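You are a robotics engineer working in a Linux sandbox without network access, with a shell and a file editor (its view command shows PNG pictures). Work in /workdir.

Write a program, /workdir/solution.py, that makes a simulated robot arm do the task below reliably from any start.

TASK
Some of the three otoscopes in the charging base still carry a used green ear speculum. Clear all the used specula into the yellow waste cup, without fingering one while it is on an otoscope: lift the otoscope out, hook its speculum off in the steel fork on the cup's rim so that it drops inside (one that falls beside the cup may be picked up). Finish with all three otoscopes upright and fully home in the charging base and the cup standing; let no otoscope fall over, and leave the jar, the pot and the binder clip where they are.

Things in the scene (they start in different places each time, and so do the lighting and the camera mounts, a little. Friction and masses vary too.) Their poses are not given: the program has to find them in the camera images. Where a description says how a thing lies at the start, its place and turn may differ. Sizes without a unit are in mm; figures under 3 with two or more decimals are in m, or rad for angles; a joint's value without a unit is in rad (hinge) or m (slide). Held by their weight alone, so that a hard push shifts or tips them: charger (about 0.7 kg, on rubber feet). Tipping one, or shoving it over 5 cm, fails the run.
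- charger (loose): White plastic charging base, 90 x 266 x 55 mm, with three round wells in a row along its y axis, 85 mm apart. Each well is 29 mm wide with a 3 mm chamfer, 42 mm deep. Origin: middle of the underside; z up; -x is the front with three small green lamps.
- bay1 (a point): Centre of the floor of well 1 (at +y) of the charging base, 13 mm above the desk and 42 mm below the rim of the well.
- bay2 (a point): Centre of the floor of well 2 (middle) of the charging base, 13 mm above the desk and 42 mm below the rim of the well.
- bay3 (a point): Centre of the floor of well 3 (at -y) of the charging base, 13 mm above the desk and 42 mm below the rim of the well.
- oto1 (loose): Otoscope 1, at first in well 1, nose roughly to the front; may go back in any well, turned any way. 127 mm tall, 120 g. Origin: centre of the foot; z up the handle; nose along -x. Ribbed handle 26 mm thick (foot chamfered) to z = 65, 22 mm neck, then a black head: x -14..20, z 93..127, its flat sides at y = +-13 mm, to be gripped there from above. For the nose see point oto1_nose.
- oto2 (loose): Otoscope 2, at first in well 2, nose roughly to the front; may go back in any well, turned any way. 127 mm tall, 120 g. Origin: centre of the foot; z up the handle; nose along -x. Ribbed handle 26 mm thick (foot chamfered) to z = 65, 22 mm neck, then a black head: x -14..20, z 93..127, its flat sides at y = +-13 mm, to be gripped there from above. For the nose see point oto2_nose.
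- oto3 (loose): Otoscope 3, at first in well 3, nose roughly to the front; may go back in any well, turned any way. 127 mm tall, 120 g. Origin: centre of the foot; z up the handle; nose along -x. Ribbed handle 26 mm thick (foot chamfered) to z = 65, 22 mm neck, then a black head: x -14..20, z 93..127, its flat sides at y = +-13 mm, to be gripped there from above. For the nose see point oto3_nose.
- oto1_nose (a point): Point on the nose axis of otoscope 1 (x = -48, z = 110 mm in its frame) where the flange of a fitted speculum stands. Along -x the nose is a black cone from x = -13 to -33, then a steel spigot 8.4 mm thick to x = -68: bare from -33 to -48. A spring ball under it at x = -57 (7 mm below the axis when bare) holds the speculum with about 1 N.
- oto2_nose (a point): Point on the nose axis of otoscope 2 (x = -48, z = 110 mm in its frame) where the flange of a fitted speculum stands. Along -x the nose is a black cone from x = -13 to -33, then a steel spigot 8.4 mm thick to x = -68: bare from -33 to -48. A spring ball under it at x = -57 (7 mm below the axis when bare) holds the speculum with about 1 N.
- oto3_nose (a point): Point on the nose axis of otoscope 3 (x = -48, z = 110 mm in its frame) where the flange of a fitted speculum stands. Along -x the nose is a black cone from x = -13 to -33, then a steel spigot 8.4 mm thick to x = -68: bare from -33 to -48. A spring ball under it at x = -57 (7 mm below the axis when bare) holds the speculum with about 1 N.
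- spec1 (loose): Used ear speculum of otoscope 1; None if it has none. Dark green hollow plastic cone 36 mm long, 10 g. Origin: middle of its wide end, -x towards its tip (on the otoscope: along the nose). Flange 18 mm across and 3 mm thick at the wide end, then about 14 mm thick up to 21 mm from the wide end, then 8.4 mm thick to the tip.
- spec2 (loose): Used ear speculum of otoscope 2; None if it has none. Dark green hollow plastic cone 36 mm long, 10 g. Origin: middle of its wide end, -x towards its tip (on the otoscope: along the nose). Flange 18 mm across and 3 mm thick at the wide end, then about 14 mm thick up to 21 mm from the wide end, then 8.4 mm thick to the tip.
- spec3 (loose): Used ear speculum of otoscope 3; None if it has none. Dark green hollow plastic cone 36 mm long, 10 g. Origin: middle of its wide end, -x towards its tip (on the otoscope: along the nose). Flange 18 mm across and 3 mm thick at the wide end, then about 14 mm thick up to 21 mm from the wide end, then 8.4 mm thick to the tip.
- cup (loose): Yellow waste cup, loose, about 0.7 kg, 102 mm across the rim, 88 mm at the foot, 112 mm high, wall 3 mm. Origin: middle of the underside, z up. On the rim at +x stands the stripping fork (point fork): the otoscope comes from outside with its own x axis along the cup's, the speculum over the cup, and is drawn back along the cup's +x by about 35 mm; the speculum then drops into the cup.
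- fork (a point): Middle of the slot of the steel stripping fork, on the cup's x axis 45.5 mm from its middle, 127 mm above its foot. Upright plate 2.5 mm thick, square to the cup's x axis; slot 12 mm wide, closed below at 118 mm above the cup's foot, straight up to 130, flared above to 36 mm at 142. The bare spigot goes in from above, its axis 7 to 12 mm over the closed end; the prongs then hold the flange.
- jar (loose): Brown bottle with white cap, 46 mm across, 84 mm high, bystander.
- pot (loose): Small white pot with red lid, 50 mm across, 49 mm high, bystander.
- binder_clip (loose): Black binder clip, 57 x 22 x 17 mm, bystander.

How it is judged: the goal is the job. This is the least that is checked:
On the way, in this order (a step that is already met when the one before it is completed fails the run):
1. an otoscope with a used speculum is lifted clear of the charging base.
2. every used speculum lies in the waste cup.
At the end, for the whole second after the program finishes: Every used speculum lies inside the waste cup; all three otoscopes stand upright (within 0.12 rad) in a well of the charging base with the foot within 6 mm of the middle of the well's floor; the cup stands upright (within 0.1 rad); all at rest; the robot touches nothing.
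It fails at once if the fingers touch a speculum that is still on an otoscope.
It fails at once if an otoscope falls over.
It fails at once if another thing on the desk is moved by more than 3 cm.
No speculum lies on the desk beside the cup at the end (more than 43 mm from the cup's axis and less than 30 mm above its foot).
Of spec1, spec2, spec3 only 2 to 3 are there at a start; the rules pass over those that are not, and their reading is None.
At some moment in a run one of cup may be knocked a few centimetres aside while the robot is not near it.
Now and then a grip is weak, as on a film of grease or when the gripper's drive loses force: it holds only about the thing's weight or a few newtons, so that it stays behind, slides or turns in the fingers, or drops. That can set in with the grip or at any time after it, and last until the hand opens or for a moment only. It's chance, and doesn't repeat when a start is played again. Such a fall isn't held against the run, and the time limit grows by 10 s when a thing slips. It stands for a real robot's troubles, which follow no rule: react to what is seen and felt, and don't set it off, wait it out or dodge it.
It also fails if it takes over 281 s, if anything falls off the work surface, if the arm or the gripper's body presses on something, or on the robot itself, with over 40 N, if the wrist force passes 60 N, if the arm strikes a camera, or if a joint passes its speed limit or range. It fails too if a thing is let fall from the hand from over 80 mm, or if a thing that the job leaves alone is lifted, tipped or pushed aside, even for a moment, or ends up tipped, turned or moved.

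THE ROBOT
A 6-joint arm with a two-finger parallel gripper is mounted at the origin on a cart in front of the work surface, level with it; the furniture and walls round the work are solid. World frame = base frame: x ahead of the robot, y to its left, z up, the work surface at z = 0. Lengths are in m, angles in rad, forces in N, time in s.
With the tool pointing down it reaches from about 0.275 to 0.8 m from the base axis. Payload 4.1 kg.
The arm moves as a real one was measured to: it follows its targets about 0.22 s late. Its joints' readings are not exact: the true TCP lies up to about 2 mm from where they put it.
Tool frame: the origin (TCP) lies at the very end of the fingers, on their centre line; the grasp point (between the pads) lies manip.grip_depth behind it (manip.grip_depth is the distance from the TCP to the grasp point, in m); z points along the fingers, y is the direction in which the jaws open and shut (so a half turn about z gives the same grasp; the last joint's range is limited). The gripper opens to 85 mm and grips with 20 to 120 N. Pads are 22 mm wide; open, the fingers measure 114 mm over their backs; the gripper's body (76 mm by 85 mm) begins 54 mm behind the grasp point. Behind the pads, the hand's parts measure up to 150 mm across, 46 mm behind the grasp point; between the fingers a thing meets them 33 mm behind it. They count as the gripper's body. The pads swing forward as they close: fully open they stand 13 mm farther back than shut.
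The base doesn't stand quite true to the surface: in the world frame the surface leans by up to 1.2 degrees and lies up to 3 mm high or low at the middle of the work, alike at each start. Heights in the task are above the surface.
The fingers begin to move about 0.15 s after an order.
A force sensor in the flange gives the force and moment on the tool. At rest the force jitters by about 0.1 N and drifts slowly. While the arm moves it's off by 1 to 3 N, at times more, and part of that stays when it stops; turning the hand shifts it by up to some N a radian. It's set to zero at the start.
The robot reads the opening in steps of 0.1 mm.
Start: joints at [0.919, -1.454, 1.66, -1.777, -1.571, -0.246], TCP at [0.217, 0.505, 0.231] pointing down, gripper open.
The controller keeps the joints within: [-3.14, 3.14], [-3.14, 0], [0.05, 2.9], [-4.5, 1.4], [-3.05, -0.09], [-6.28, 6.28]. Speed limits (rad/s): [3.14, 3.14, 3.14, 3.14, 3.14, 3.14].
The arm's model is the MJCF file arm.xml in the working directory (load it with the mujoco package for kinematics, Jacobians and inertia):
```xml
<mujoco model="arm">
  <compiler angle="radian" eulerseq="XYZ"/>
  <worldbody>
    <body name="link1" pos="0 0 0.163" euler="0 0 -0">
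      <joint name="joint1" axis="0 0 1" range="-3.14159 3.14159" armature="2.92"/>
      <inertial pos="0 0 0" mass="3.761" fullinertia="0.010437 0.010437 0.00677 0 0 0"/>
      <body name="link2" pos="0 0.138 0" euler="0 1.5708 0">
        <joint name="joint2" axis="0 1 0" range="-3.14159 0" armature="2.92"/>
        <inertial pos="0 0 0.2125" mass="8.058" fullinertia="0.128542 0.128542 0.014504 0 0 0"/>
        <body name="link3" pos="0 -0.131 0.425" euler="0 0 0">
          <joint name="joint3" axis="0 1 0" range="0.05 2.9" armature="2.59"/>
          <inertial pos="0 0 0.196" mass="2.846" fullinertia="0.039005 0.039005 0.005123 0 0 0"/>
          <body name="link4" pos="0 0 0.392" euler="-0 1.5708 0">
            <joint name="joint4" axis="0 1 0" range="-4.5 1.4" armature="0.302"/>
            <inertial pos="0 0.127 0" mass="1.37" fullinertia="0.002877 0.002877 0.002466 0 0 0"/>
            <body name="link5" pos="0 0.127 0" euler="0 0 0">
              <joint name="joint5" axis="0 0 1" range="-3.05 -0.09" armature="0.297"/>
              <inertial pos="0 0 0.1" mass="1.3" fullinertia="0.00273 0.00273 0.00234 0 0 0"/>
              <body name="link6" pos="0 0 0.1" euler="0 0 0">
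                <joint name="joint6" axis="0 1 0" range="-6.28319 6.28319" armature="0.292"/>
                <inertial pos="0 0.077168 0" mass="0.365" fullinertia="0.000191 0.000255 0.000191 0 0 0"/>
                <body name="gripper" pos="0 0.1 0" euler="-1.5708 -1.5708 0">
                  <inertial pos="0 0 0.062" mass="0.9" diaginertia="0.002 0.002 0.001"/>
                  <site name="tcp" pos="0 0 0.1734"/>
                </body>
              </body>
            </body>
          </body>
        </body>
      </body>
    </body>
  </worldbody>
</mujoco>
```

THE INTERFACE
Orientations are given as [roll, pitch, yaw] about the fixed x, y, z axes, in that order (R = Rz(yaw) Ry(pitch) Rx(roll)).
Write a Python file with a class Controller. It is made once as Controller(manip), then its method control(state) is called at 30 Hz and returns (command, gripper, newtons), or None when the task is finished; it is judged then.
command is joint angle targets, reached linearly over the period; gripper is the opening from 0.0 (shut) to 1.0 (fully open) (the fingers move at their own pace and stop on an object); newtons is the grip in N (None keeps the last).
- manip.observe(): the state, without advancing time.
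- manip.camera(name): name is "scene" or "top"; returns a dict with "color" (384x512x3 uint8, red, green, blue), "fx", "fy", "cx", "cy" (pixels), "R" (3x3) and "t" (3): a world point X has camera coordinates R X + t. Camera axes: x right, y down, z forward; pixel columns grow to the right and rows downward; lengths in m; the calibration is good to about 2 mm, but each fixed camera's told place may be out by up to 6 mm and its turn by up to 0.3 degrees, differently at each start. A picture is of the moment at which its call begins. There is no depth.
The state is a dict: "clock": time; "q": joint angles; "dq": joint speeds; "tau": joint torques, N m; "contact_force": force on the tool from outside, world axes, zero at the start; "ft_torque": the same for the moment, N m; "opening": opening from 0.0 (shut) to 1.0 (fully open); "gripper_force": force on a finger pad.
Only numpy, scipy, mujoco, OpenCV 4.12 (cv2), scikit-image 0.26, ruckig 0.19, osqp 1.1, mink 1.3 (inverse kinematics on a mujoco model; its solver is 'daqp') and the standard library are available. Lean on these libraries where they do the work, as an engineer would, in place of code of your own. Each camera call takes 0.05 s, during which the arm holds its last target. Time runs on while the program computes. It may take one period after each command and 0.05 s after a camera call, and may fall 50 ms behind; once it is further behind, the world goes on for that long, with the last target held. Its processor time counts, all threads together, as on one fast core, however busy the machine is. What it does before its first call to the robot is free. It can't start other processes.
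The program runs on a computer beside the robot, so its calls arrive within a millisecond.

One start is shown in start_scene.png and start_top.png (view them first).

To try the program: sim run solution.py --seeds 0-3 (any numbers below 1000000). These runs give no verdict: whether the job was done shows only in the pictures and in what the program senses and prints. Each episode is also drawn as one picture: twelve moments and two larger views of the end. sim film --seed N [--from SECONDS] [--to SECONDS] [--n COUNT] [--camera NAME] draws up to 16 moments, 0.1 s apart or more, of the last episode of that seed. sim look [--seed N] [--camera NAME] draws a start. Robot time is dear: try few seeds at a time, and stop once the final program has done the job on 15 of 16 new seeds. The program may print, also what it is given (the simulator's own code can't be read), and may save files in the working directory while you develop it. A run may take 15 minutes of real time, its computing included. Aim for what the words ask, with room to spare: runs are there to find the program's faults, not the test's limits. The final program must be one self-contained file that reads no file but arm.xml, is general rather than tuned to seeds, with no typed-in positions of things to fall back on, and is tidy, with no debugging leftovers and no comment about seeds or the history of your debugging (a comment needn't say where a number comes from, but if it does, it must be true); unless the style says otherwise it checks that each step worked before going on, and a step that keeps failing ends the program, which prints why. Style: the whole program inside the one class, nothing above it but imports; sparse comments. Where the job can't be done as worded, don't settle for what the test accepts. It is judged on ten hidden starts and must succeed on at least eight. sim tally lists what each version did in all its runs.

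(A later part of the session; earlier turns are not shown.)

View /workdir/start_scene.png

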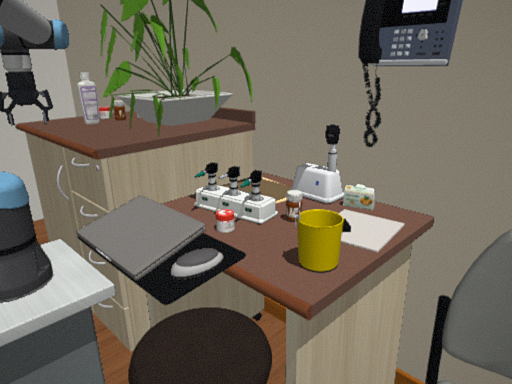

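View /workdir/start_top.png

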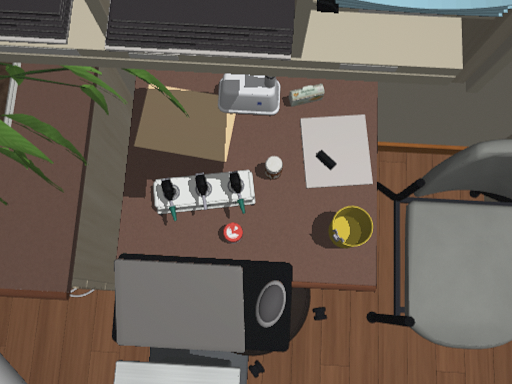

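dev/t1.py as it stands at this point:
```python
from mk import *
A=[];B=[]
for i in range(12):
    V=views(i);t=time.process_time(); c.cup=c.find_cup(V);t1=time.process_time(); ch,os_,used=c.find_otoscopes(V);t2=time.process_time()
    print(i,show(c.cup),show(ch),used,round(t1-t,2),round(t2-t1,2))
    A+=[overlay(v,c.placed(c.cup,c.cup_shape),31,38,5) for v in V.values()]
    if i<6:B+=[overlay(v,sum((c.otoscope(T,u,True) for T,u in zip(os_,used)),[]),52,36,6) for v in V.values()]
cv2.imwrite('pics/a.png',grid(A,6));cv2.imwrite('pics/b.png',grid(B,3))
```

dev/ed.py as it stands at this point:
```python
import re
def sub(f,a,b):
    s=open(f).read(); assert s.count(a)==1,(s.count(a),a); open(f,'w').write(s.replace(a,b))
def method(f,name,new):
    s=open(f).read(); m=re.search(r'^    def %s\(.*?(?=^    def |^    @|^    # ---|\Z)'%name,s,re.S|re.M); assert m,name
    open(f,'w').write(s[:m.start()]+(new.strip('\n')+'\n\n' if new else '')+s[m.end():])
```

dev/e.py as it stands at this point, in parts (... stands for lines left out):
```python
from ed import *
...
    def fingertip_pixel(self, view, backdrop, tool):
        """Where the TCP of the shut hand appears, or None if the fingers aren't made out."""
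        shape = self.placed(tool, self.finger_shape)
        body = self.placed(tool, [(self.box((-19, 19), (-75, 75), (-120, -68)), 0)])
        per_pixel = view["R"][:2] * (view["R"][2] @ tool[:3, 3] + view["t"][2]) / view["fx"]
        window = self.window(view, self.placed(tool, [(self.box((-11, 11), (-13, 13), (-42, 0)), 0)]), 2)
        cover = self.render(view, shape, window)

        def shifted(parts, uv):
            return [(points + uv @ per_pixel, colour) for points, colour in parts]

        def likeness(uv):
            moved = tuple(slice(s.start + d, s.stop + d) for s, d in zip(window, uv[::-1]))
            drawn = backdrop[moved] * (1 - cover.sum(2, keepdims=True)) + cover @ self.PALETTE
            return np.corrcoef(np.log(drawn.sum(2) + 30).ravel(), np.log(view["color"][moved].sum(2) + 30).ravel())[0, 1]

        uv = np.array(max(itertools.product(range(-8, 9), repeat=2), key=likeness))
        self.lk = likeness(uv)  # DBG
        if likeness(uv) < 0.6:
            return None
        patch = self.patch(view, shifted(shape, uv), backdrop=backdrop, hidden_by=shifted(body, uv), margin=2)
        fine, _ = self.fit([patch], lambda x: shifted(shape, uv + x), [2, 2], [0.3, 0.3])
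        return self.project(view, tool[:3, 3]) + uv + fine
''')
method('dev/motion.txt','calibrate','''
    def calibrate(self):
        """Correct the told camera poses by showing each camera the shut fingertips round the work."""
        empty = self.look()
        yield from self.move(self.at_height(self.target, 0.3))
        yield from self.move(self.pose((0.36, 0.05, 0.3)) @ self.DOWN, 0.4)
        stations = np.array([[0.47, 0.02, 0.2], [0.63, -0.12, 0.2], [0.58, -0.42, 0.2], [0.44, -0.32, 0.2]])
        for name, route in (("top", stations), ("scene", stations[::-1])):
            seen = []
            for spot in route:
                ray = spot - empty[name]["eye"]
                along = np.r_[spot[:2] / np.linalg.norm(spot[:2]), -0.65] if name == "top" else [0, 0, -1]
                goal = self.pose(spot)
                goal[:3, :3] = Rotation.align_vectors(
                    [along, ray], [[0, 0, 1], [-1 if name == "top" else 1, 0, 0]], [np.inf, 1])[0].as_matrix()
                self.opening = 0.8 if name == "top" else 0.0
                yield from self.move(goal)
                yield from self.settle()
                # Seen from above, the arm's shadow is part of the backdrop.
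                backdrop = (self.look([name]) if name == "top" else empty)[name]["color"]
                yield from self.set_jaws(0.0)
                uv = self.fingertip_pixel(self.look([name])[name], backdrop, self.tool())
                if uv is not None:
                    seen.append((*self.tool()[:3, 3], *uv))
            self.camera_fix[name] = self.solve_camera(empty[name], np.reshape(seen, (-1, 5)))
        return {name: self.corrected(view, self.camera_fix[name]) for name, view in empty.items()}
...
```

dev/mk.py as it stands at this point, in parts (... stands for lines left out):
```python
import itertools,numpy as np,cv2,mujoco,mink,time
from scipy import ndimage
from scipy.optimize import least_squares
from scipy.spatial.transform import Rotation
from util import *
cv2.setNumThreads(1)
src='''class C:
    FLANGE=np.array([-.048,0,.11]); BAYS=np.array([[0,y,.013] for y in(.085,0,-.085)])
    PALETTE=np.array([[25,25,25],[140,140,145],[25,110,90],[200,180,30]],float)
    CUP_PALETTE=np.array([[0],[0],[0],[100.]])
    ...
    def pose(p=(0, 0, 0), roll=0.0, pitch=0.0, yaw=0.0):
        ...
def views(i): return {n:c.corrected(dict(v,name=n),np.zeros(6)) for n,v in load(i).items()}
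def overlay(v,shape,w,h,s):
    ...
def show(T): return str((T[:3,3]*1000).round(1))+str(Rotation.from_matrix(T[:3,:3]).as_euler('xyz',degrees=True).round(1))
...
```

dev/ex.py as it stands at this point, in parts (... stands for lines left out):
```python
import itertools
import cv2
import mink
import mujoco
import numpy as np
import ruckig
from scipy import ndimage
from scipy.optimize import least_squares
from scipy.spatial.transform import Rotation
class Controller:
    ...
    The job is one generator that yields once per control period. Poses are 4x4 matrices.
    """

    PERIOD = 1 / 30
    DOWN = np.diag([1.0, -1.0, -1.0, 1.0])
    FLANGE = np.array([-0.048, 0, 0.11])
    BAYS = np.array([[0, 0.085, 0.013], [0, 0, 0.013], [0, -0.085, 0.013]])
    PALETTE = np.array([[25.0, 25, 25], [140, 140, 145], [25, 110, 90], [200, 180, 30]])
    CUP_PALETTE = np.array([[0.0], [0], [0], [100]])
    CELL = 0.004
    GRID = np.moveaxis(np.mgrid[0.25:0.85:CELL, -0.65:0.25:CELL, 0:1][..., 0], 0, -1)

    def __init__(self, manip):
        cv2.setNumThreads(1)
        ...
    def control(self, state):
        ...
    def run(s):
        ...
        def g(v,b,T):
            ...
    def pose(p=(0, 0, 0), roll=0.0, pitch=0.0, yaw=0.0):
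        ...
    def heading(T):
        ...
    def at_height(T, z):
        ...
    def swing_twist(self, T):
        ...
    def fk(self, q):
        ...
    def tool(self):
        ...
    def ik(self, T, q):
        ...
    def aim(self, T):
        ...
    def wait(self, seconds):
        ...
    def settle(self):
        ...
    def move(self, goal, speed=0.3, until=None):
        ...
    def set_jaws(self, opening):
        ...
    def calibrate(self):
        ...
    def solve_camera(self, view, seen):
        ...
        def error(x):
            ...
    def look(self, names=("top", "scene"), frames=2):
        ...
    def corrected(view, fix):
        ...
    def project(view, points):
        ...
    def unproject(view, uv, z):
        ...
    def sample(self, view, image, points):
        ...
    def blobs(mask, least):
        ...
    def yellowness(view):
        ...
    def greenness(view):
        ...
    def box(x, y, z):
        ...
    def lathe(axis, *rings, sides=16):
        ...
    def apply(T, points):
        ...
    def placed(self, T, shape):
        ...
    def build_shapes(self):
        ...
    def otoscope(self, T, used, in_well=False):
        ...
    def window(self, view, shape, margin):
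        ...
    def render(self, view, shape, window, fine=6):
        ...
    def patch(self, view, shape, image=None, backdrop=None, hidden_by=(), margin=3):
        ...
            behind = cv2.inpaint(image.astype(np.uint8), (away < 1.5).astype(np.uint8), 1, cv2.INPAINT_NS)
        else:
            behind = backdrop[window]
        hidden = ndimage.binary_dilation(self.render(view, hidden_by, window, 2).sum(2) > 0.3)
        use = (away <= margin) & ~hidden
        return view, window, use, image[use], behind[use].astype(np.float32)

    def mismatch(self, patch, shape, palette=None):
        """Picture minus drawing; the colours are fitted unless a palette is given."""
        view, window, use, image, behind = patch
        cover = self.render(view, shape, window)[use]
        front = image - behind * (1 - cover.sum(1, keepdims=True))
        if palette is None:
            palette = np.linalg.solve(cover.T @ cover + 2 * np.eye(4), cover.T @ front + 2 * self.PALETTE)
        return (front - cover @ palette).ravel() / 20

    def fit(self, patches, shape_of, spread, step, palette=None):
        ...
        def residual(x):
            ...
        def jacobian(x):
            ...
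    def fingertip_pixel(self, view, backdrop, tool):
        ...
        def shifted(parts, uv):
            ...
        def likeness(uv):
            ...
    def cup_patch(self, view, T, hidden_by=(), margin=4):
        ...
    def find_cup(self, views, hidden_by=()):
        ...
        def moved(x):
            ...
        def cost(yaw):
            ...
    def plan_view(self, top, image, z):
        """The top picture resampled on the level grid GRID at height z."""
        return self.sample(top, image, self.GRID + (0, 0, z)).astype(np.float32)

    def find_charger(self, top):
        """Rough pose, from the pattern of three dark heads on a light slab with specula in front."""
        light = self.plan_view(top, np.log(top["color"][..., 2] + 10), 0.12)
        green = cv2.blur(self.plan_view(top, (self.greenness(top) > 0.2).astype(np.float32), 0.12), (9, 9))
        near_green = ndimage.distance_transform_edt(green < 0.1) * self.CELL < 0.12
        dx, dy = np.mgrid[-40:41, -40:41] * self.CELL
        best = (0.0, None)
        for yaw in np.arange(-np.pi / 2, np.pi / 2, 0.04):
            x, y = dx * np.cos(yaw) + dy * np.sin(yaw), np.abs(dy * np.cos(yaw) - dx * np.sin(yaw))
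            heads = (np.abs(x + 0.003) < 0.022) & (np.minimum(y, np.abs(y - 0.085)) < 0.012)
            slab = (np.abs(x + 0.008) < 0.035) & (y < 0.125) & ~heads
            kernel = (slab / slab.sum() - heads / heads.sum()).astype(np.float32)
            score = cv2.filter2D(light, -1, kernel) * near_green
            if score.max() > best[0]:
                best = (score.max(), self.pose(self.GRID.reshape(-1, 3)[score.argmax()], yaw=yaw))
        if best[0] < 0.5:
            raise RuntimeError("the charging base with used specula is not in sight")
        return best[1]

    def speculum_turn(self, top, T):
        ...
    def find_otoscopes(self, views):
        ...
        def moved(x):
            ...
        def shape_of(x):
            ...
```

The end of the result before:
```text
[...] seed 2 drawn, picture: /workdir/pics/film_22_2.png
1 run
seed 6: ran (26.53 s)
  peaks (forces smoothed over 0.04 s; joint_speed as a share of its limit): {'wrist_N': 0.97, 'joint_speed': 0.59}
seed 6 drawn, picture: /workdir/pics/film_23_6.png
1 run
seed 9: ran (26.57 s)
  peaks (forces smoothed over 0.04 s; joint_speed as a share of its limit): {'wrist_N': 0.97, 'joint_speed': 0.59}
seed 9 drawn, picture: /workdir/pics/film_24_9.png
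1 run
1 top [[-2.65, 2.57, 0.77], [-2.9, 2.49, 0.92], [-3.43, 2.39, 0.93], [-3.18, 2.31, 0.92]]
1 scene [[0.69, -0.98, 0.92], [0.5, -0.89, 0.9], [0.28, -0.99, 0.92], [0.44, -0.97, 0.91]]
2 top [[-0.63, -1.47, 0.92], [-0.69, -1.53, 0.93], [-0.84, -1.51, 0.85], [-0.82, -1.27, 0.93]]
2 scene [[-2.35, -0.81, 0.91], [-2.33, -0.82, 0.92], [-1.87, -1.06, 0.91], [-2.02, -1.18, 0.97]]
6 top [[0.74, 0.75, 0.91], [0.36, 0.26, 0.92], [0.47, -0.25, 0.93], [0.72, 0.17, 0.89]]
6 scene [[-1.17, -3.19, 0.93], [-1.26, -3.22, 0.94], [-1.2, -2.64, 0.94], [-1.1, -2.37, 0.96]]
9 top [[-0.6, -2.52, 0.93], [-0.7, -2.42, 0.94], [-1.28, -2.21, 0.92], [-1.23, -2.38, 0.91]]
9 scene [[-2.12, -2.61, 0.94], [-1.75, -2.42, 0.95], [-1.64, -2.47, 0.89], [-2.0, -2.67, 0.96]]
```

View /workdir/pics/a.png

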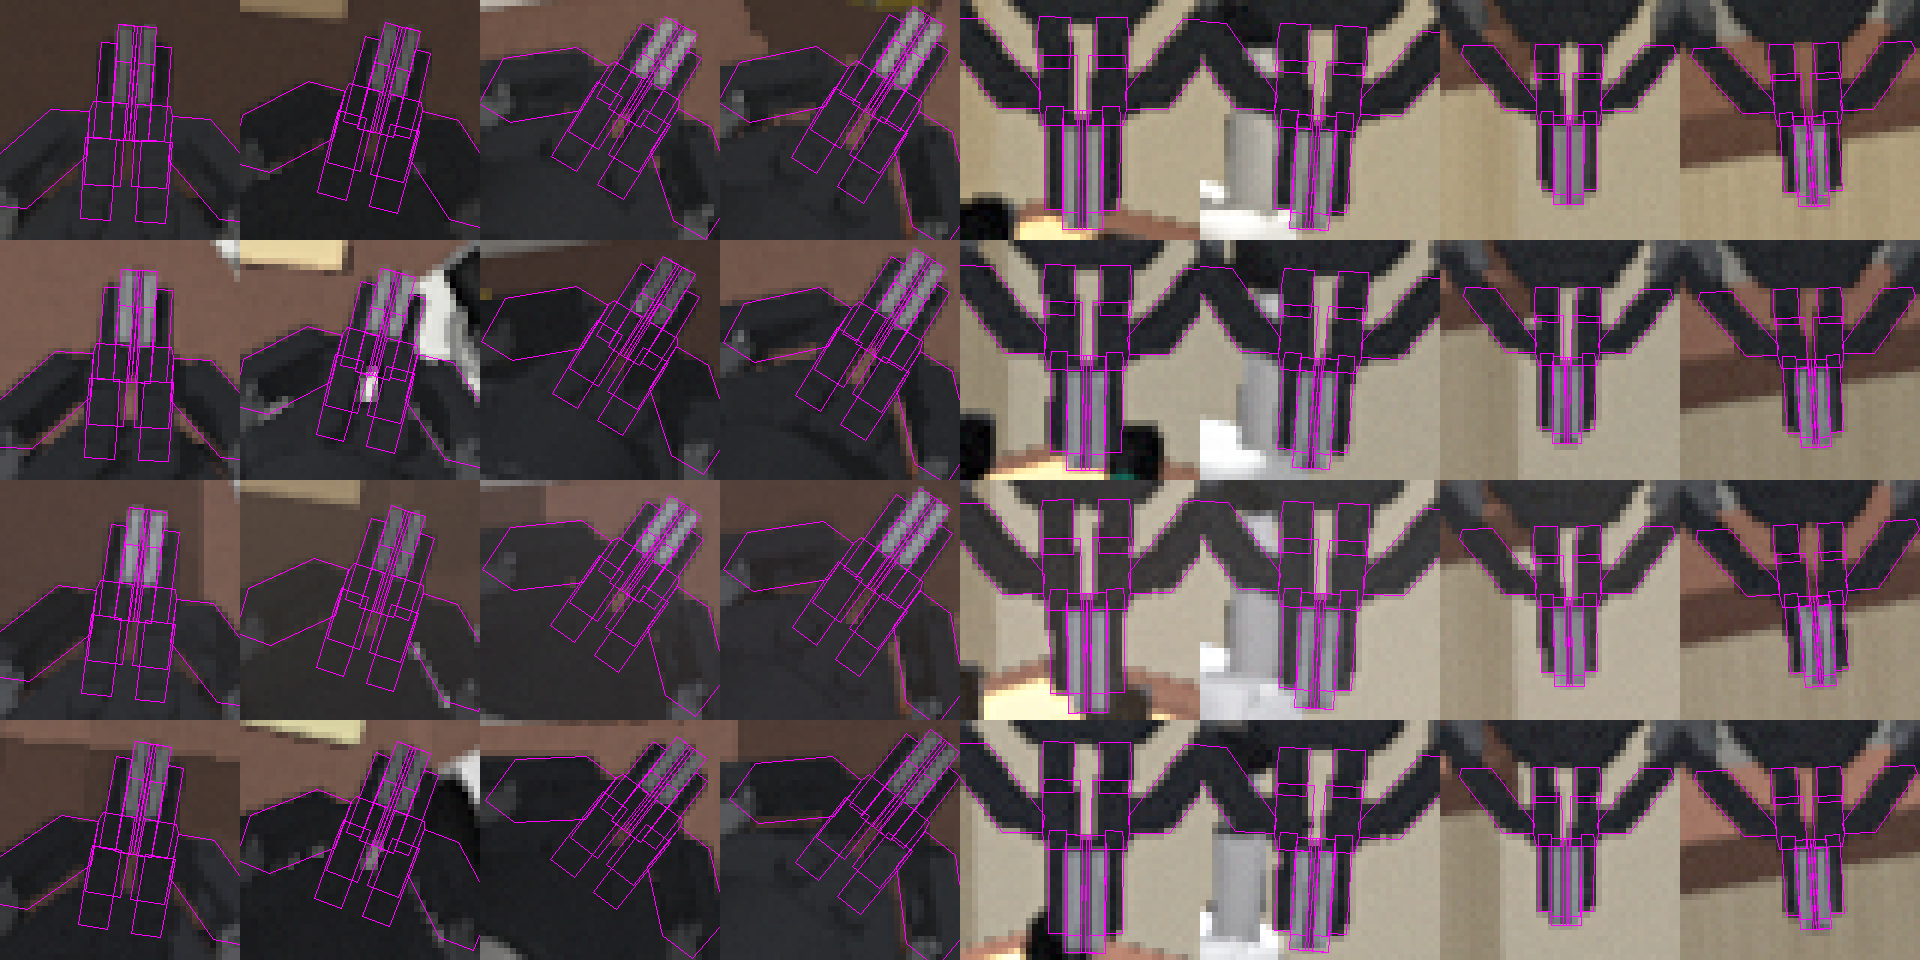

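```bash
cd /workdir; cat >> dev/vision.txt <<'E'
    def find_clutter(self, top):
        """Points on the things beside the cup and the otoscopes that hand and handle must keep clear of."""
        r, g, b = cv2.split(top["color"])
        local = np.abs(self.apply(np.linalg.inv(self.charger), self.GRID))
        slab = (local[..., 0] < 0.047) & (local[..., 1] < 0.135)
        near_slab = ndimage.binary_dilation(slab, iterations=4)
        radius = np.hypot(*np.mgrid[-9:10, -9:10]) * self.CELL
        disc, ring = radius < 0.02, (radius > 0.026) & (radius < 0.036)
        kernel = (disc / disc.sum() - ring / ring.sum()).astype(np.float32)
        red = (r > 2 * g) & (r > 2 * b) & (r > 80)
        white = (r < 1.18 * g) & (b > 0.75 * g) & (g > 60)
        dark = (r < 1.1 * b + 4) & (np.maximum(r, b) < 50)
        low = ndimage.binary_opening(self.plan_view(top, dark.astype(np.float32), 0.015) > 0.5) & ~near_slab
        height = np.maximum(0.035 * ndimage.binary_fill_holes(low), 0.055 * slab)
        taken = near_slab
        for colour, z in ((red, 0.049), (white, 0.084)):
            score = cv2.filter2D(self.plan_view(top, colour.astype(np.float32), z), -1, kernel) * ~taken
            middle = self.GRID.reshape(-1, 3)[score.argmax()]
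            print("clutter", middle.round(3), score.max().round(2), self.apply(np.linalg.inv(self.cup), middle).round(3))  # DBG
            footprint = np.linalg.norm(self.GRID - middle, axis=2) < 0.027
            height[footprint] = z
            taken = taken | footprint
        return np.vstack([self.GRID[height > drop] + np.outer(height[height > drop] - drop, (0, 0, 1))
                          for drop in np.arange(0, 0.084, 0.008)]) + (0, 0, self.charger[2, 3])

E
cat > dev/t1.py <<'E'
from mk import *
A=[]
for i in range(12):
    V=views(i); c.cup=c.find_cup(V); c.charger,os_,used=c.find_otoscopes(V)
    P=c.find_clutter(V['top']); H=c.apply(c.cup,[[x,0,0] for x in np.linspace(.086,.121,5)])
    print(i,'clear',(np.linalg.norm(P[:,None,:2]-H[:,:2],axis=2).min()-.013).round(3))
    im=cv2.resize(V['top']['color'][...,::-1].astype(np.uint8),None,fx=2,fy=2)
    for u in c.project(V['top'],P[P[:,2]>.03][::3]): cv2.circle(im,tuple((u*2+.5).astype(int)),0,(255,0,0))
    for u in c.project(V['top'],H+[0,0,.04]): cv2.circle(im,tuple((u*2+.5).astype(int)),10,(0,255,0))
    A.append(im[240:600,260:800])
cv2.imwrite('pics/a.png',grid(A,3))
E
OMP_NUM_THREADS=1 python dev/t1.py
```

View /workdir/pics/a.png

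```text
clutter [ 0.462 -0.174  0.   ] 0.42 [-0.255 -0.073 -0.004]
clutter [ 0.758 -0.25   0.   ] 0.96 [-0.174  0.221 -0.005]
0 clear -0.012
clutter [ 0.454 -0.094  0.   ] 0.43 [-0.109  0.217 -0.003]
clutter [ 0.73 -0.23  0.  ] 0.96 [ 0.185  0.129 -0.023]
1 clear 0.036
clutter [ 0.498 -0.178  0.   ] 0.43 [ 0.126  0.112 -0.006]
clutter [ 0.722 -0.242  0.   ] 0.93 [ 0.158 -0.119 -0.004]
2 clear 0.02
clutter [ 0.442 -0.162  0.   ] 0.46 [ 0.086 -0.211 -0.006]
clutter [ 0.742 -0.226  0.   ] 0.93 [-0.213 -0.144 -0.005]
3 clear 0.074
clutter [ 0.446 -0.134  0.   ] 0.41 [0.035 0.296 0.002]
clutter [ 0.662 -0.242  0.   ] 0.93 [ 0.209  0.128 -0.004]
4 clear 0.056
clutter [ 0.466 -0.154  0.   ] 0.33 [ 0.195  0.073 -0.002]
clutter [ 0.722 -0.234  0.   ] 0.99 [ 0.113 -0.182 -0.007]
5 clear 0.065
clutter [ 0.47 -0.17  0.  ] 0.36 [-0.006  0.278 -0.01 ]
clutter [ 0.726 -0.258  0.   ] 0.94 [ 0.242  0.169 -0.008]
6 clear 0.062
clutter [ 0.51 -0.25  0.  ] 0.34 [-0.177 -0.038 -0.   ]
clutter [ 0.722 -0.258  0.   ] 0.9 [-0.28   0.148 -0.001]
7 clear 0.008
clutter [ 0.486 -0.17   0.   ] 0.37 [ 0.075  0.163 -0.005]
clutter [ 0.666 -0.226  0.   ] 0.96 [ 0.211  0.032 -0.008]
8 clear 0.057
clutter [ 0.462 -0.19   0.   ] 0.43 [ 0.067  0.152 -0.007]
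clutter [ 0.578 -0.23   0.   ] 0.95 [ 0.103  0.035 -0.006]
9 clear -0.003
clutter [ 0.458 -0.174  0.   ] 0.37 [-0.192 -0.01  -0.007]
clutter [ 0.71  -0.234  0.   ] 0.92 [-0.126  0.241 -0.01 ]
10 clear 0.098
clutter [ 0.538 -0.25   0.   ] 0.36 [ 0.118 -0.02  -0.003]
clutter [ 0.702 -0.242  0.   ] 0.97 [ 0.114 -0.184 -0.004]
11 clear -0.012
```

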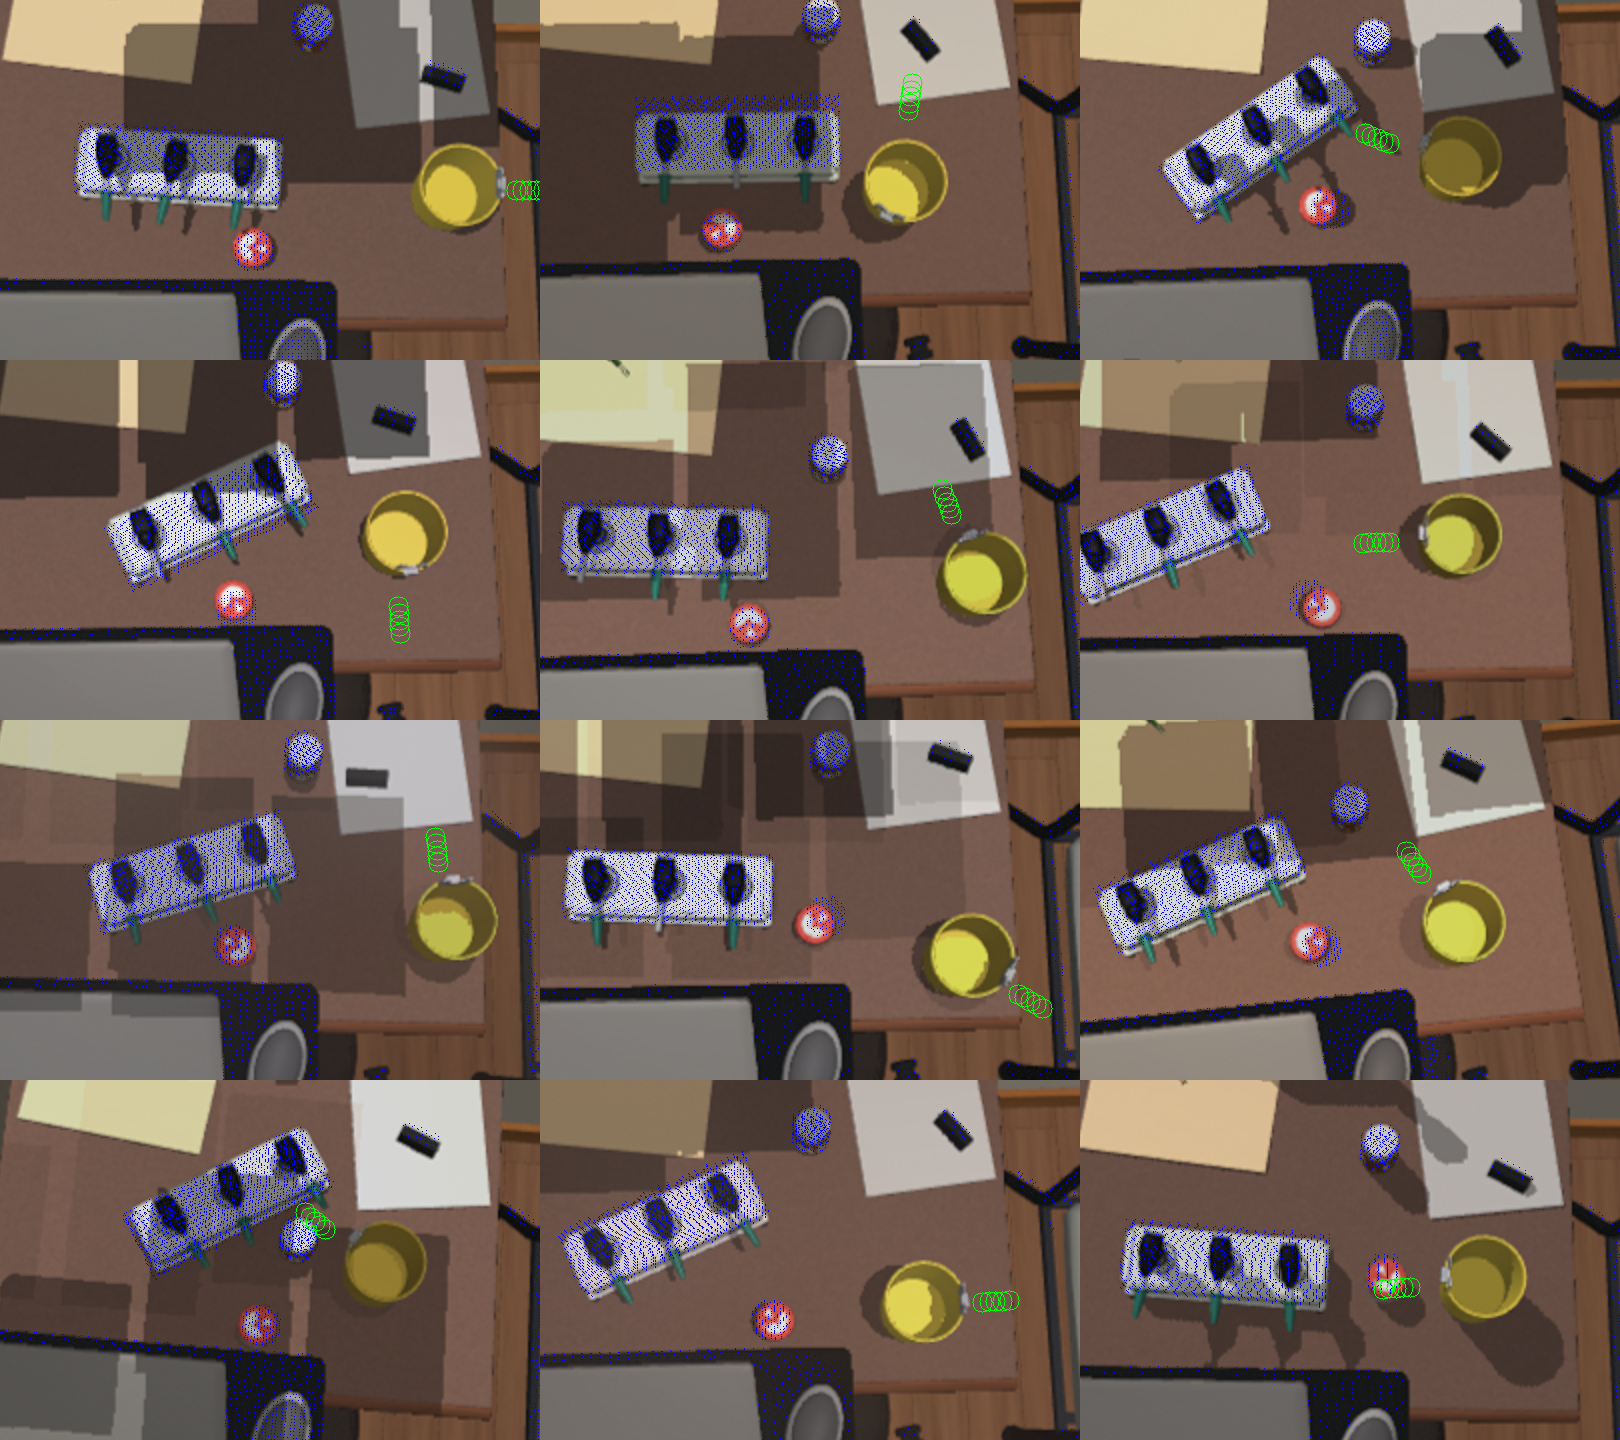

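```bash
cd /workdir; cat > dev/e.py <<'E'
from ed import *
V='dev/vision.txt';H='dev/head.txt';M='dev/motion.txt'
sub(H,"from scipy.spatial.transform","from scipy.spatial import KDTree\nfrom scipy.spatial.transform")
sub(H,"    PALETTE = np.array([[25","""    SPIGOT = np.array([-0.0405, 0, 0.11])
    SLOT = np.array([0.0455, 0, 0.1275])
    STROKE = 0.035
    GRIP_HEIGHT = 0.106
    CARRY_HEIGHT = 0.158
    PARK = np.array([0.29, -0.08, 0.22])
    PALETTE = np.array([[25""")
sub(H,"""            return None
""","""            return None
        except RuntimeError as reason:
            print(f"Stopped: {reason}.")
            return None
""")
sub(M,"    def calibrate(self):",'''    def mean_force(self):
        readings = []
        for _ in range(5):
            readings.append(self.state["contact_force"])
            yield
        return np.mean(readings, 0)

    def feel_down(self, depth, speed, tare):
        """Lower the hand, giving way to side forces. Returns the distance left when something stops it."""
        floor, force = self.target[2, 3] - depth, np.zeros(3)
        for _ in range(round((depth / speed + 0.3) / self.PERIOD)):
            force += 0.5 * (self.state["contact_force"] - tare - force)
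            if force[2] > 5 or np.linalg.norm(force) > 15:
                self.aim(self.tool())
                return max(self.target[2, 3] - floor, 0.0)
            T = self.at_height(self.target, max(floor, self.target[2, 3] - speed * self.PERIOD))
            side = np.linalg.norm(force[:2])
            if side > 2:
                T[:2, 3] += force[:2] / side * min(0.001 * (side - 2), 0.005) * self.PERIOD
            self.aim(T)
            yield
        return 0.0

    def travel(self, goal, height=0.19):
        """Up, across, and not yet down: ends above the goal."""
        if self.target[2, 3] < height - 0.002:
            yield from self.move(self.at_height(self.target, height), 0.15)
        yield from self.move(self.at_height(goal, max(height, goal[2, 3])))

    def guarded(self, goal, speed, limit=12):
        """A move that should meet nothing. Returns whether it got through."""
        tare = np.array(self.state["contact_force"])
        hit = yield from self.move(goal, speed, lambda: np.linalg.norm(self.state["contact_force"] - tare) > limit)
        yield from self.settle()
        return not hit

    def calibrate(self):''')
method(V,'find_clutter','''
    def find_clutter(self, top):
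        """Points on the charger, pot, jar and low dark things such as the clip."""
        r, g, b = cv2.split(top["color"])
        local = np.abs(self.apply(np.linalg.inv(self.charger), self.GRID))
        slab = (local[..., 0] < 0.047) & (local[..., 1] < 0.135)
        taken = ndimage.binary_dilation(slab, iterations=3)
        radius = np.hypot(*np.mgrid[-9:10, -9:10]) * self.CELL
        ring = (radius > 0.027) & (radius < 0.036)
        red = (r > 1.8 * g) & (r > 1.8 * b) & (g < 1.3 * b + 10) & (r > 80)
        white = (r < 1.18 * g) & (b > 0.75 * g) & (g > 60)
        dark = (r < 1.1 * b + 4) & (np.maximum(r, b) < 60)
        low = ndimage.binary_opening(self.plan_view(top, dark, 0.015) > 0.5) & ~taken
        height = np.maximum(0.035 * ndimage.binary_fill_holes(low), 0.055 * slab)
        for colour, lid, z in ((red, abs(radius - 0.02) < 0.005, 0.049), (white, radius < 0.02, 0.084)):
            kernel = (lid / lid.sum() - ring / ring.sum()).astype(np.float32)
            score = cv2.filter2D(self.plan_view(top, colour, z), -1, kernel) * ~taken
            footprint = np.linalg.norm(self.GRID - self.GRID.reshape(-1, 3)[score.argmax()], axis=2) < 0.027
            height[footprint] = z
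            taken |= footprint
        return np.vstack([self.GRID[height > drop] + np.outer(height[height > drop] - drop, (0, 0, 1))
                          for drop in np.arange(0, 0.084, 0.008)]) + (0, 0, self.charger[2, 3])

    def find_desk(self, top):
        """Outline of the desk top: the hull of the largest patch of its colour."""
        tint = np.dstack([self.plan_view(top, top["color"][..., c] / (top["color"].sum(2) + 1), 0) for c in range(3)])
        round_cup = abs(np.linalg.norm(self.GRID - self.cup[:3, 3], axis=2) - 0.09) < 0.02
        alike = np.linalg.norm(tint - np.median(tint[round_cup], 0), axis=2) < 0.035
        cells = self.blobs(ndimage.binary_opening(alike, iterations=2), 1)[0]
        return cv2.convexHull(self.GRID[cells[:, 1], cells[:, 0], :2].astype(np.float32))

    def cup_shift(self, scene, hidden_by):
        """How far the cup seems to be from where it was last found, by the scene camera alone."""
        patch = self.cup_patch(scene, self.cup, hidden_by, 6)
        x, _ = self.fit([patch], lambda x: self.placed(self.pose((*x, 0)) @ self.cup, self.cup_shape),
                        [0.03] * 2, [0.0015] * 2, self.CUP_PALETTE)
        return x

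    def hand(self, tool):
        """The fingers at their present opening, and the rest of the hand."""
        gap = np.array([0, 0.0425 * self.state["opening"], 0])
        fingers = [(p + np.sign(p[:, 1].mean()) * gap - (0, 0, 0.001), c) for p, c in self.finger_shape]
        return self.placed(tool, fingers), self.placed(tool, [(self.box((-19, 19), (-75, 75), (-150, -50)), 0)])

    def see_hold(self, scene, used):
        """The otoscope's pose in the hand. Between flat pads it can only slide and pitch."""
        tool = self.tool()
        fingers, body = self.hand(tool)
        pads = self.pose((0, 0, -self.manip.grip_depth))

        def held(x):
            return pads @ self.pose((x[0], 0, x[1]), pitch=x[2]) @ np.linalg.inv(pads) @ self.hold

        def shape_of(x):
            return self.otoscope(tool @ held(x), used) + fingers[:5] + fingers[7:12]

        def explained(x):
            return 1 - np.abs(self.mismatch(wide, shape_of(x), prior=30)).sum() / nothing

        backdrop = self.backdrop["scene"]["color"]
        wide = self.patch(scene, shape_of(np.zeros(3)), backdrop=backdrop, hidden_by=body, margin=22)
        nothing = np.abs(self.mismatch(wide, fingers, prior=30)).sum()
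        guesses = itertools.product((-0.008, 0, 0.008), (-0.006, 0, 0.007, 0.014, 0.021), np.arange(-4, 5) * 0.12)
        start = np.array(max(guesses, key=explained))
        patch = self.patch(scene, shape_of(start), backdrop=backdrop, hidden_by=body, margin=4)
        x = start + self.fit([patch], lambda x: shape_of(start + x), [0.004, 0.01, 0.1], [0.0008, 0.0008, 0.012])[0]
        left = np.square(self.mismatch(patch, shape_of(x), prior=30)).sum() / np.square(self.mismatch(patch, fingers, prior=30)).sum()
        self.dbg("hold", (x * [1000, 1000, 57.3]).round(1), round(left, 2), pic=(scene, shape_of(x)), data=(scene, self.backdrop["scene"], tool, self.hold, used))  # DBG
        return held(x) if left < 0.7 else None
''')
sub(V,"self.sample(top, image, self.GRID + (0, 0, z)).astype(np.float32)","self.sample(top, image.astype(np.float32), self.GRID + (0, 0, z))")
sub(V,"(self.greenness(top) > 0.2).astype(np.float32), 0.12)","self.greenness(top) > 0.2, 0.12)")
sub(V,"def mismatch(self, patch, shape, palette=None)","def mismatch(self, patch, shape, palette=None, prior=2)")
sub(V,"2 * np.eye(4), cover.T @ front + 2 * self.PALETTE","prior * np.eye(4), cover.T @ front + prior * self.PALETTE")
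method(V,'find_otoscopes','''
    def fit_charger(self, views):
        """The charger's pose, from the three otoscopes standing in it."""
        charger = self.find_charger(views["top"])
        turns = [self.speculum_turn(views["top"], charger @ self.pose(bay)) for bay in self.BAYS]
        seats = [self.pose(bay, yaw=turn or 0.0) for bay, turn in zip(self.BAYS, turns)]

        def moved(x):
            return charger @ self.pose(x[:3], x[3], 0, x[4]), [s @ self.pose(yaw=a) for s, a in zip(seats, x[5:])]

        def shape_of(x):
            base, turned = moved(x)
            return sum((self.otoscope(base @ s, t is not None, True) for s, t in zip(turned, turns)), [])

        cup = self.placed(self.cup, self.cup_shape)
        for _ in range(2):
            patches = [self.patch(v, shape_of(np.zeros(8)), hidden_by=cup) for v in views.values()]
            x, _ = self.fit(patches, shape_of, [0.01] * 4 + [0.2] * 4, [0.0008] * 3 + [0.008] * 2 + [0.02] * 3)
            charger, seats = moved(x)
        return charger

    def fit_seated(self, views, T, used):
        """Refine the place and turn of an otoscope in its well."""
        cup = self.placed(self.cup, self.cup_shape)
        for _ in range(2):
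            patches = [self.patch(v, self.otoscope(T, used, True), hidden_by=cup) for v in views.values()]
            x, _ = self.fit(patches, lambda x: self.otoscope(T @ self.pose(x[:3], yaw=x[3]), used, True),
                            [0.002, 0.002, 0.002, 0.2], [0.0008] * 3 + [0.02])
            T = T @ self.pose(x[:3], yaw=x[3])
        return T
''')
E
python dev/e.py
cat > dev/job.txt <<'E'
    # ---------------------------------------------------------------- the job

    def run(self):
        yield from self.calibrate()
        views = yield from self.survey()
        self.charger = self.fit_charger(views)
        self.clutter = self.find_clutter(views["top"])
        self.desk = self.find_desk(views["top"])
        self.seats = [self.charger @ self.pose(bay) for bay in self.BAYS]
        self.dbg("charger", self.charger, self.desk[:,0].min(0), self.desk[:,0].max(0))  # DBG
        for _ in range(9):
            turns = [self.speculum_turn(views["top"], seat) for seat in self.seats]
            self.seats = [seat @ self.pose(yaw=turn or 0.0) for seat, turn in zip(self.seats, turns)]
            used = [k for k, turn in enumerate(turns) if turn is not None]
            if not used:
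                print("Done")
                return
            if self.fork_room(self.cup) < 0:
                yield from self.turn_cup()
            else:
                yield from self.clear(self.fit_seated(views, self.seats[used[-1]], True))
            views = yield from self.survey()

    def survey(self):
        yield from self.travel(self.pose(self.PARK) @ self.DOWN)
        yield from self.settle()
        self.backdrop = views = self.look()
        self.cup = self.find_cup(views)
        self.dbg("cup", self.cup, pic=(views["top"], self.placed(self.cup, self.cup_shape[1:])), data=views)  # DBG
        return views

    def obstacles(self):
        standing = [points for seat in self.seats for points, _ in self.otoscope(seat, True)]
        return KDTree(np.vstack([self.clutter] + standing))

    def level(self, T, about):
        """T set upright, keeping its heading and the place of one of its points."""
        return self.pose(self.apply(T, about), yaw=self.heading(T)) @ self.pose(-np.asarray(about))

    def fork_room(self, cup, obstacles=None):
        """Spare room for hand and otoscope behind the fork, and for the otoscope to stay over the desk."""
        obstacles = obstacles or self.obstacles()
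        balls = np.array([(0, 0, z, 14) for z in range(10, 100, 15)] + [(5, y, 105, 20) for y in (-12, 12)]
                         + [(0, y, 150, 22) for y in (-35, 0, 35)]) / 1000
        stops = self.SLOT - self.SPIGOT + np.outer((0, 0.5, 1), (self.STROKE, 0, 0))
        gaps = obstacles.query(self.apply(cup, stops[:, None] + balls[:, :3]))[0] - balls[:, 3]
        inside = cv2.pointPolygonTest(self.desk, tuple(self.apply(cup, stops[-1])[:2]), True)
        return min(gaps.min() - 0.015, inside - 0.02)

    def turn_cup(self):
        """Pinch the rim and slide the cup round its own axis until the fork faces free desk."""
        obstacles = self.obstacles()
        cup = self.level(self.cup, (0, 0, 0.1))
        turns = np.arange(-3.1, 3.15, 0.1)
        turn = max(turns, key=lambda a: min(self.fork_room(cup @ self.pose(yaw=a), obstacles), 0.025) - 0.005 * abs(a))
        turn = np.clip(turn, -2.2, 2.2)
        pinch = self.pose((0.0482, 0, 0.092), pitch=0.0625) @ self.DOWN @ self.pose(yaw=np.pi / 2)
        balls = np.array([(0, s * y, z, r) for s in (-1, 1) for y, z, r in ((18, -10, 14), (18, -28, 14), (35, -58, 20))]) / 1000

        def room(angle):
            path = [self.apply(cup @ self.pose(yaw=angle + a) @ pinch, balls[:, :3]) for a in np.linspace(0, turn, 12)]
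            return (obstacles.query(np.array(path))[0] - balls[:, 3]).min()

        angle = max(np.arange(1.0, 2 * np.pi - 1.0, 0.1), key=room)
        self.dbg("turn", turn, angle, room(angle), self.fork_room(self.cup))  # DBG
        if room(angle) < 0.005 or abs(turn) < 0.05:
            raise RuntimeError("there is no room behind the fork and none to turn the cup")
        if (cup @ self.pose(yaw=angle + turn / 2) @ pinch)[0, 0] < 0:
            pinch = pinch @ self.pose(yaw=np.pi)
        grasp = cup @ self.pose(yaw=angle) @ pinch
        self.opening, self.newtons = 0.28, 25.0
        yield from self.travel(grasp)
        if (yield from self.guarded(grasp, 0.08)):
            yield from self.set_jaws(0.0)
            tare = yield from self.mean_force()
            for s in np.linspace(0, np.pi, round((0.8 + 1.5 * abs(turn)) / self.PERIOD)):
                self.aim(cup @ self.pose(yaw=angle + turn * (1 - np.cos(s)) / 2) @ pinch)
                yield
                if np.linalg.norm(self.state["contact_force"] - tare) > 30:
                    break
            self.yaw = self.swing_twist(self.target)[1]
            yield from self.settle()
            yield from self.set_jaws(0.28)

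    def clear(self, seat):
        grip = (0, 0, self.GRIP_HEIGHT)
        seat = self.level(seat, grip)
        self.dbg("seat", seat)  # DBG
        self.hold = np.linalg.inv(self.pose(grip) @ self.DOWN @ self.pose((0, 0, self.manip.grip_depth)))
        grasp = self.holding(seat)
        self.opening, self.newtons = 0.6, 40.0
        yield from self.travel(grasp)
        yield from self.guarded(grasp, 0.1)
        f0 = yield from self.mean_force()
        yield from self.set_jaws(0.0)
        f1 = yield from self.mean_force()
        self.dbg("grip", f1 - f0, self.state["opening"] * 85)  # DBG
        yield from self.move(self.holding(self.at_height(seat, self.CARRY_HEIGHT)), 0.15)
        hooked = self.level(self.cup, self.SLOT) @ self.pose(self.SLOT - self.SPIGOT)
        yield from self.move(self.holding(self.at_height(hooked, self.CARRY_HEIGHT)))
        yield from self.settle()
        scene = self.look(["scene"])["scene"]
        self.see_hold(scene, True)
        shift = self.cup_shift(scene, []) - self.cup_shift(self.backdrop["scene"], [])
        self.dbg("cupshift", shift * 1000)  # DBG
        used = True
        if np.linalg.norm(shift) < 0.002:
            yield from self.guarded(self.holding(hooked @ self.pose((0, 0, 0.025))), 0.2)
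            tare = yield from self.mean_force()
            left = yield from self.feel_down(0.025, 0.018, tare)
            f1 = yield from self.mean_force()
            self.dbg("slot", left, f1 - tare, (self.target - self.holding(hooked))[:3, 3] * 1000, pic=(self.look(["scene"])["scene"], self.placed(self.cup, self.cup_shape[2:3])))  # DBG
            if left < 0.003:
                yield from self.guarded(self.pose(self.STROKE * hooked[:3, 0]) @ self.target, 0.03)
                used = False
            yield from self.move(self.at_height(self.target, self.holding(self.at_height(hooked, self.CARRY_HEIGHT))[2, 3]), 0.2)
        yield from self.move(self.holding(self.at_height(seat, self.CARRY_HEIGHT)))
        yield from self.settle()
        self.see_hold(self.look(["scene"])["scene"], used)
        yield from self.guarded(self.holding(seat @ self.pose((0, 0, 0.048))), 0.2)
        tare = yield from self.mean_force()
        left = yield from self.feel_down(0.014, 0.015, tare)
        if not left:
            left = yield from self.feel_down(0.030, 0.04, tare)
        if not left:
            left = yield from self.feel_down(0.006, 0.008, tare)
        self.dbg("home", left, (self.target - grasp)[:3, 3] * 1000)  # DBG
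        yield from self.set_jaws(0.6)

    def holding(self, T):
        """The tool pose that puts the held otoscope at T."""
        return T @ np.linalg.inv(self.hold)

E
cat > dev/dbg.txt <<'E'

import os as _os, pickle as _pk, hashlib as _h
_init, _ctl = Controller.__init__, Controller.control
def _i(s, m):
    _init(s, m); s.tag = "%05d" % (abs(float(m.camera("top")["t"][0])) * 1e8 % 1e5); s.pics = []; s.log = []; s.n = 0; s.prevF = 0
    _os.makedirs("runs/" + s.tag, exist_ok=True); print("tag", s.tag)
    for f in _os.listdir("runs/" + s.tag): _os.remove("runs/%s/%s" % (s.tag, f))
def _c(s, st):
    s.log.append([st["clock"], *st["contact_force"], *st["ft_torque"], st["opening"] * 85, st["gripper_force"], s.opening, s.newtons, *s.target[:3, 3]])
    if len(s.log) > 30 and all(l[9] == 0 for l in s.log[-22:]) and s.log[-2][7] > 2 and abs(st["gripper_force"] - s.log[-2][8]) > 6: print("  !! %.2f grip force %.1f -> %.1f opening %.1f" % (st["clock"], s.log[-2][8], st["gripper_force"], st["opening"] * 85))
    r = _ctl(s, st)
    if r is None or len(s.log) % 150 == 0: np.save("runs/%s/log.npy" % s.tag, np.array(s.log))
    return r
def _small(d):
    if isinstance(d, dict): return {k: (v.round().astype(np.uint8) if k == "color" else _small(v)) for k, v in d.items()}
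    return tuple(map(_small, d)) if isinstance(d, tuple) else d
def _d(s, name, *a, pic=None, data=None):
    def f(x):
        if isinstance(x, np.ndarray) and x.shape == (4, 4): return str((x[:3, 3] * 1000).round(1).tolist()) + str(Rotation.from_matrix(x[:3, :3]).as_euler("xyz", degrees=True).round(1).tolist())
        if isinstance(x, np.ndarray): return str(x.astype(float).round(2).tolist())
        return "%.4f" % x if isinstance(x, (float, np.floating)) else str(x)
    print("%.1f" % s.state["clock"], name, *map(f, a))
    if data is not None: _pk.dump(_small(data), open("runs/%s/%s_%03d.pkl" % (s.tag, name, s.state["clock"]), "wb"))
    if pic:
        v, shape = pic; w = 42; k = 3
        uv = s.project(v, np.vstack([p for p, _ in shape])); m = ((uv.min(0) + uv.max(0)) / 2).astype(int)
        im = cv2.resize(cv2.getRectSubPix(v["color"].astype(np.uint8), (2 * w + 1,) * 2, tuple(map(float, m)))[..., ::-1], None, fx=k, fy=k, interpolation=cv2.INTER_CUBIC)
        o = im.copy()
        for p, _ in shape: cv2.polylines(o, [cv2.convexHull(np.rint((s.project(v, p) - m + w + .5) * k - .5).astype(np.int32))], True, (255, 0, 255), 1)
        im = cv2.addWeighted(im, .6, o, .4, 0); cv2.putText(im, "%s %.0f" % (name, s.state["clock"]), (2, 14), 0, .5, (255, 0, 0)); s.pics.append(im)
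        P = s.pics + [im * 0] * (-len(s.pics) % 7); cv2.imwrite("runs/%s/sheet.jpg" % s.tag, np.vstack([np.hstack(P[i:i + 7]) for i in range(0, len(P), 7)]))
Controller.__init__, Controller.control, Controller.dbg = _i, _c, _d
E
cat > dev/build.sh <<'E'
cd /workdir; cat dev/head.txt dev/job.txt dev/motion.txt dev/vision.txt dev/dbg.txt > dev/dbgsol.py
cat dev/head.txt dev/job.txt dev/motion.txt dev/vision.txt | grep -v '# DBG' | sed -e :a -e '/^\n*$/{$d;N;ba' -e '}' > solution.py
E
sh dev/build.sh; time sim run dev/dbgsol.py --seeds 0-1
```

```text
seed 0: ran (155.62 s, 3.74 s of it while the program computed)
  peaks (forces smoothed over 0.04 s; joint_speed as a share of its limit): {'wrist_N': 18.4, 'joint_speed': 0.66}
  printed:
    tag 38514
    top [-0.0014  0.      0.0013  0.0011 -0.0002  0.0021] [[0.06, 1.34], [0.01, 1.01], [0.27, 0.75], [0.27, 0.97]] [[-0.01, 0.07], [0.0, -0.02], [0.05, -0.04], [-0.03, -0.0]]
    scene [ 0.0005  0.0021 -0.0037  0.0027  0.001   0.0035] [[-0.87, 2.46], [-1.3, 2.14], [-0.92, 2.09], [-0.65, 2.6]] [[0.07, 0.02], [-0.09, -0.02], [-0.03, -0.11], [0.03, 0.14]]
    27.2 cup [537.0, -428.1, 1.1][0.0, -0.1, -90.6]
    27.2 charger [568.0, -75.7, 0.1][0.0, 0.0, -3.9] [0.38, -0.51] [0.85, 0.19]
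    27.2 turn -1.3000 4.0000 0.1297 -0.0631
    40.3 cup [538.9, -427.5, 0.6][0.3, 0.3, -162.9]
    40.3 seat [562.2, -161.0, 13.1][0.0, 0.0, -8.9]
    44.8 grip [-0.17, 0.45, 1.14] 25.4164
    49.0 hold [-1.6, -0.8, 4.0] 0.3000
    49.0 cupshift [6.38, -15.04]
    52.3 hold [-1.6, -1.0, 3.2] 0.3100
    57.3 home 0.0019 [0.09, -0.02, -0.07]
    60.8 cup [557.8, -487.1, 0.5][0.4, 0.2, -162.6]
    60.8 turn -0.6000 4.8000 0.0975 -0.0372
    73.0 cup [562.0, -486.8, 0.8][0.4, 0.3, 168.4]
    73.0 seat [561.6, -161.3, 13.1][0.0, 0.0, -9.2]
    77.5 grip [0.07, 0.21, 0.38] 25.7568
    82.0 hold [-0.8, 3.6, 9.2] 0.3000
    82.0 cupshift [-0.08, -0.06]
    86.0 slot 0.0000 [-0.1, -0.16, 0.38] [0.0, 0.0, 0.0]
      !! 86.97 grip force 15.4 -> 47.7 opening 25.3
    92.3 hold [-3.3, 5.9, 0.6] 0.3400
    95.2 home 0.0141 [0.27, -0.07, 48.1]
    98.4 cup [562.1, -486.9, 0.8][0.5, 0.4, 168.7]
    98.4 seat [567.6, -75.6, 13.3][0.0, 0.0, -12.1]
    102.9 grip [-0.2, -0.06, 1.25] 25.4164
    107.5 hold [-1.8, -0.4, 3.8] 0.3200
    107.5 cupshift [0.01, 0.01]
    111.4 slot 0.0000 [-0.05, -0.08, 0.13] [0.0, 0.0, -0.0]
    117.6 hold [-2.3, -0.9, 2.6] 0.3900
    122.6 home 0.0019 [0.09, -0.03, -0.05]
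    126.1 cup [562.2, -486.8, 0.7][0.4, 0.4, 168.4]
    126.1 seat [573.7, 9.1, 13.1][0.0, 0.0, 1.6]
    130.6 grip [-0.15, 0.53, 1.15] 25.4164
    135.1 hold [-2.4, -0.9, 3.6] 0.3300
    135.1 cupshift [-0.03, -0.01]
    139.2 slot 0.0000 [-0.24, -0.08, -0.05] [0.0, 0.0, 0.0]
    145.4 hold [-2.6, -1.4, 1.8] 0.3100
    150.4 home 0.0019 [0.19, -0.01, -0.12]
    153.9 cup [562.1, -486.7, 0.7][0.4, 0.3, 168.3]
    Done
seed 1: ran (107.38 s, 2.7 s of it while the program computed)
  peaks (forces smoothed over 0.04 s; joint_speed as a share of its limit): {'wrist_N': 12.78, 'joint_speed': 0.59}
  printed:
    tag 25958
    top [ 0.0018 -0.0025  0.004  -0.0026 -0.0036 -0.0011] [[2.67, -2.56], [2.89, -2.51], [3.45, -2.39], [3.21, -2.29]] [[-0.09, -0.07], [-0.03, 0.07], [0.08, 0.01], [0.06, -0.03]]
    scene [-0.0016  0.0009 -0.0001  0.0023 -0.0006  0.0003] [[-0.69, 0.98], [-0.49, 0.9], [-0.28, 1.07], [-0.45, 0.98]] [[-0.1, -0.01], [0.02, -0.06], [0.12, 0.11], [-0.03, -0.02]]
    27.1 cup [513.2, -333.2, 1.1][0.1, 0.2, 151.5]
    27.1 charger [571.3, -124.0, 0.6][0.3, 0.0, -0.1] [0.38, -0.51] [0.85, 0.19]
    27.1 turn 1.3000 1.2000 0.0987 -0.0274
    40.3 cup [478.9, -378.7, -0.3][0.0, 0.5, -134.9]
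    40.3 turn 1.7000 1.0000 0.0945 -0.0046
    54.0 cup [479.1, -378.6, 0.6][-0.1, 0.1, -39.3]
    54.0 seat [569.8, -209.8, 13.4][0.0, 0.0, -0.7]
    58.8 grip [-0.36, 0.19, 1.36] 25.4164
    62.0 hold [-1.8, -0.0, 2.8] 0.1600
    62.0 cupshift [-0.59, -0.45]
    66.0 slot 0.0000 [-0.5, -0.27, -0.06] [0.0, 0.0, 0.0]
    70.9 hold [-1.2, -0.3, 2.4] 0.2200
    75.8 home 0.0019 [0.15, -0.02, -0.13]
    79.4 cup [479.2, -378.5, 0.5][-0.0, 0.1, -39.8]
    79.4 seat [571.2, -38.6, 13.6][0.0, 0.0, 0.4]
    83.9 grip [-0.3, 0.14, 1.5] 25.5299
    87.7 hold [-2.4, 0.0, 2.7] 0.1600
    87.7 cupshift [-0.49, -0.39]
    91.7 slot 0.0000 [0.13, -0.24, 0.08] [0.0, 0.0, 0.0]
    97.2 hold [-2.7, -1.1, 2.9] 0.2900
    102.2 home 0.0020 [0.13, -0.03, -0.05]
    105.7 cup [479.2, -378.5, 0.4][0.0, 0.1, -39.3]
    Done
seed 0 drawn, picture: /workdir/pics/film_26_0.png
seed 1 drawn, picture: /workdir/pics/film_26_1.png
2 run

real	9m12.206s
user	0m0.057s
sys	0m0.007s
```

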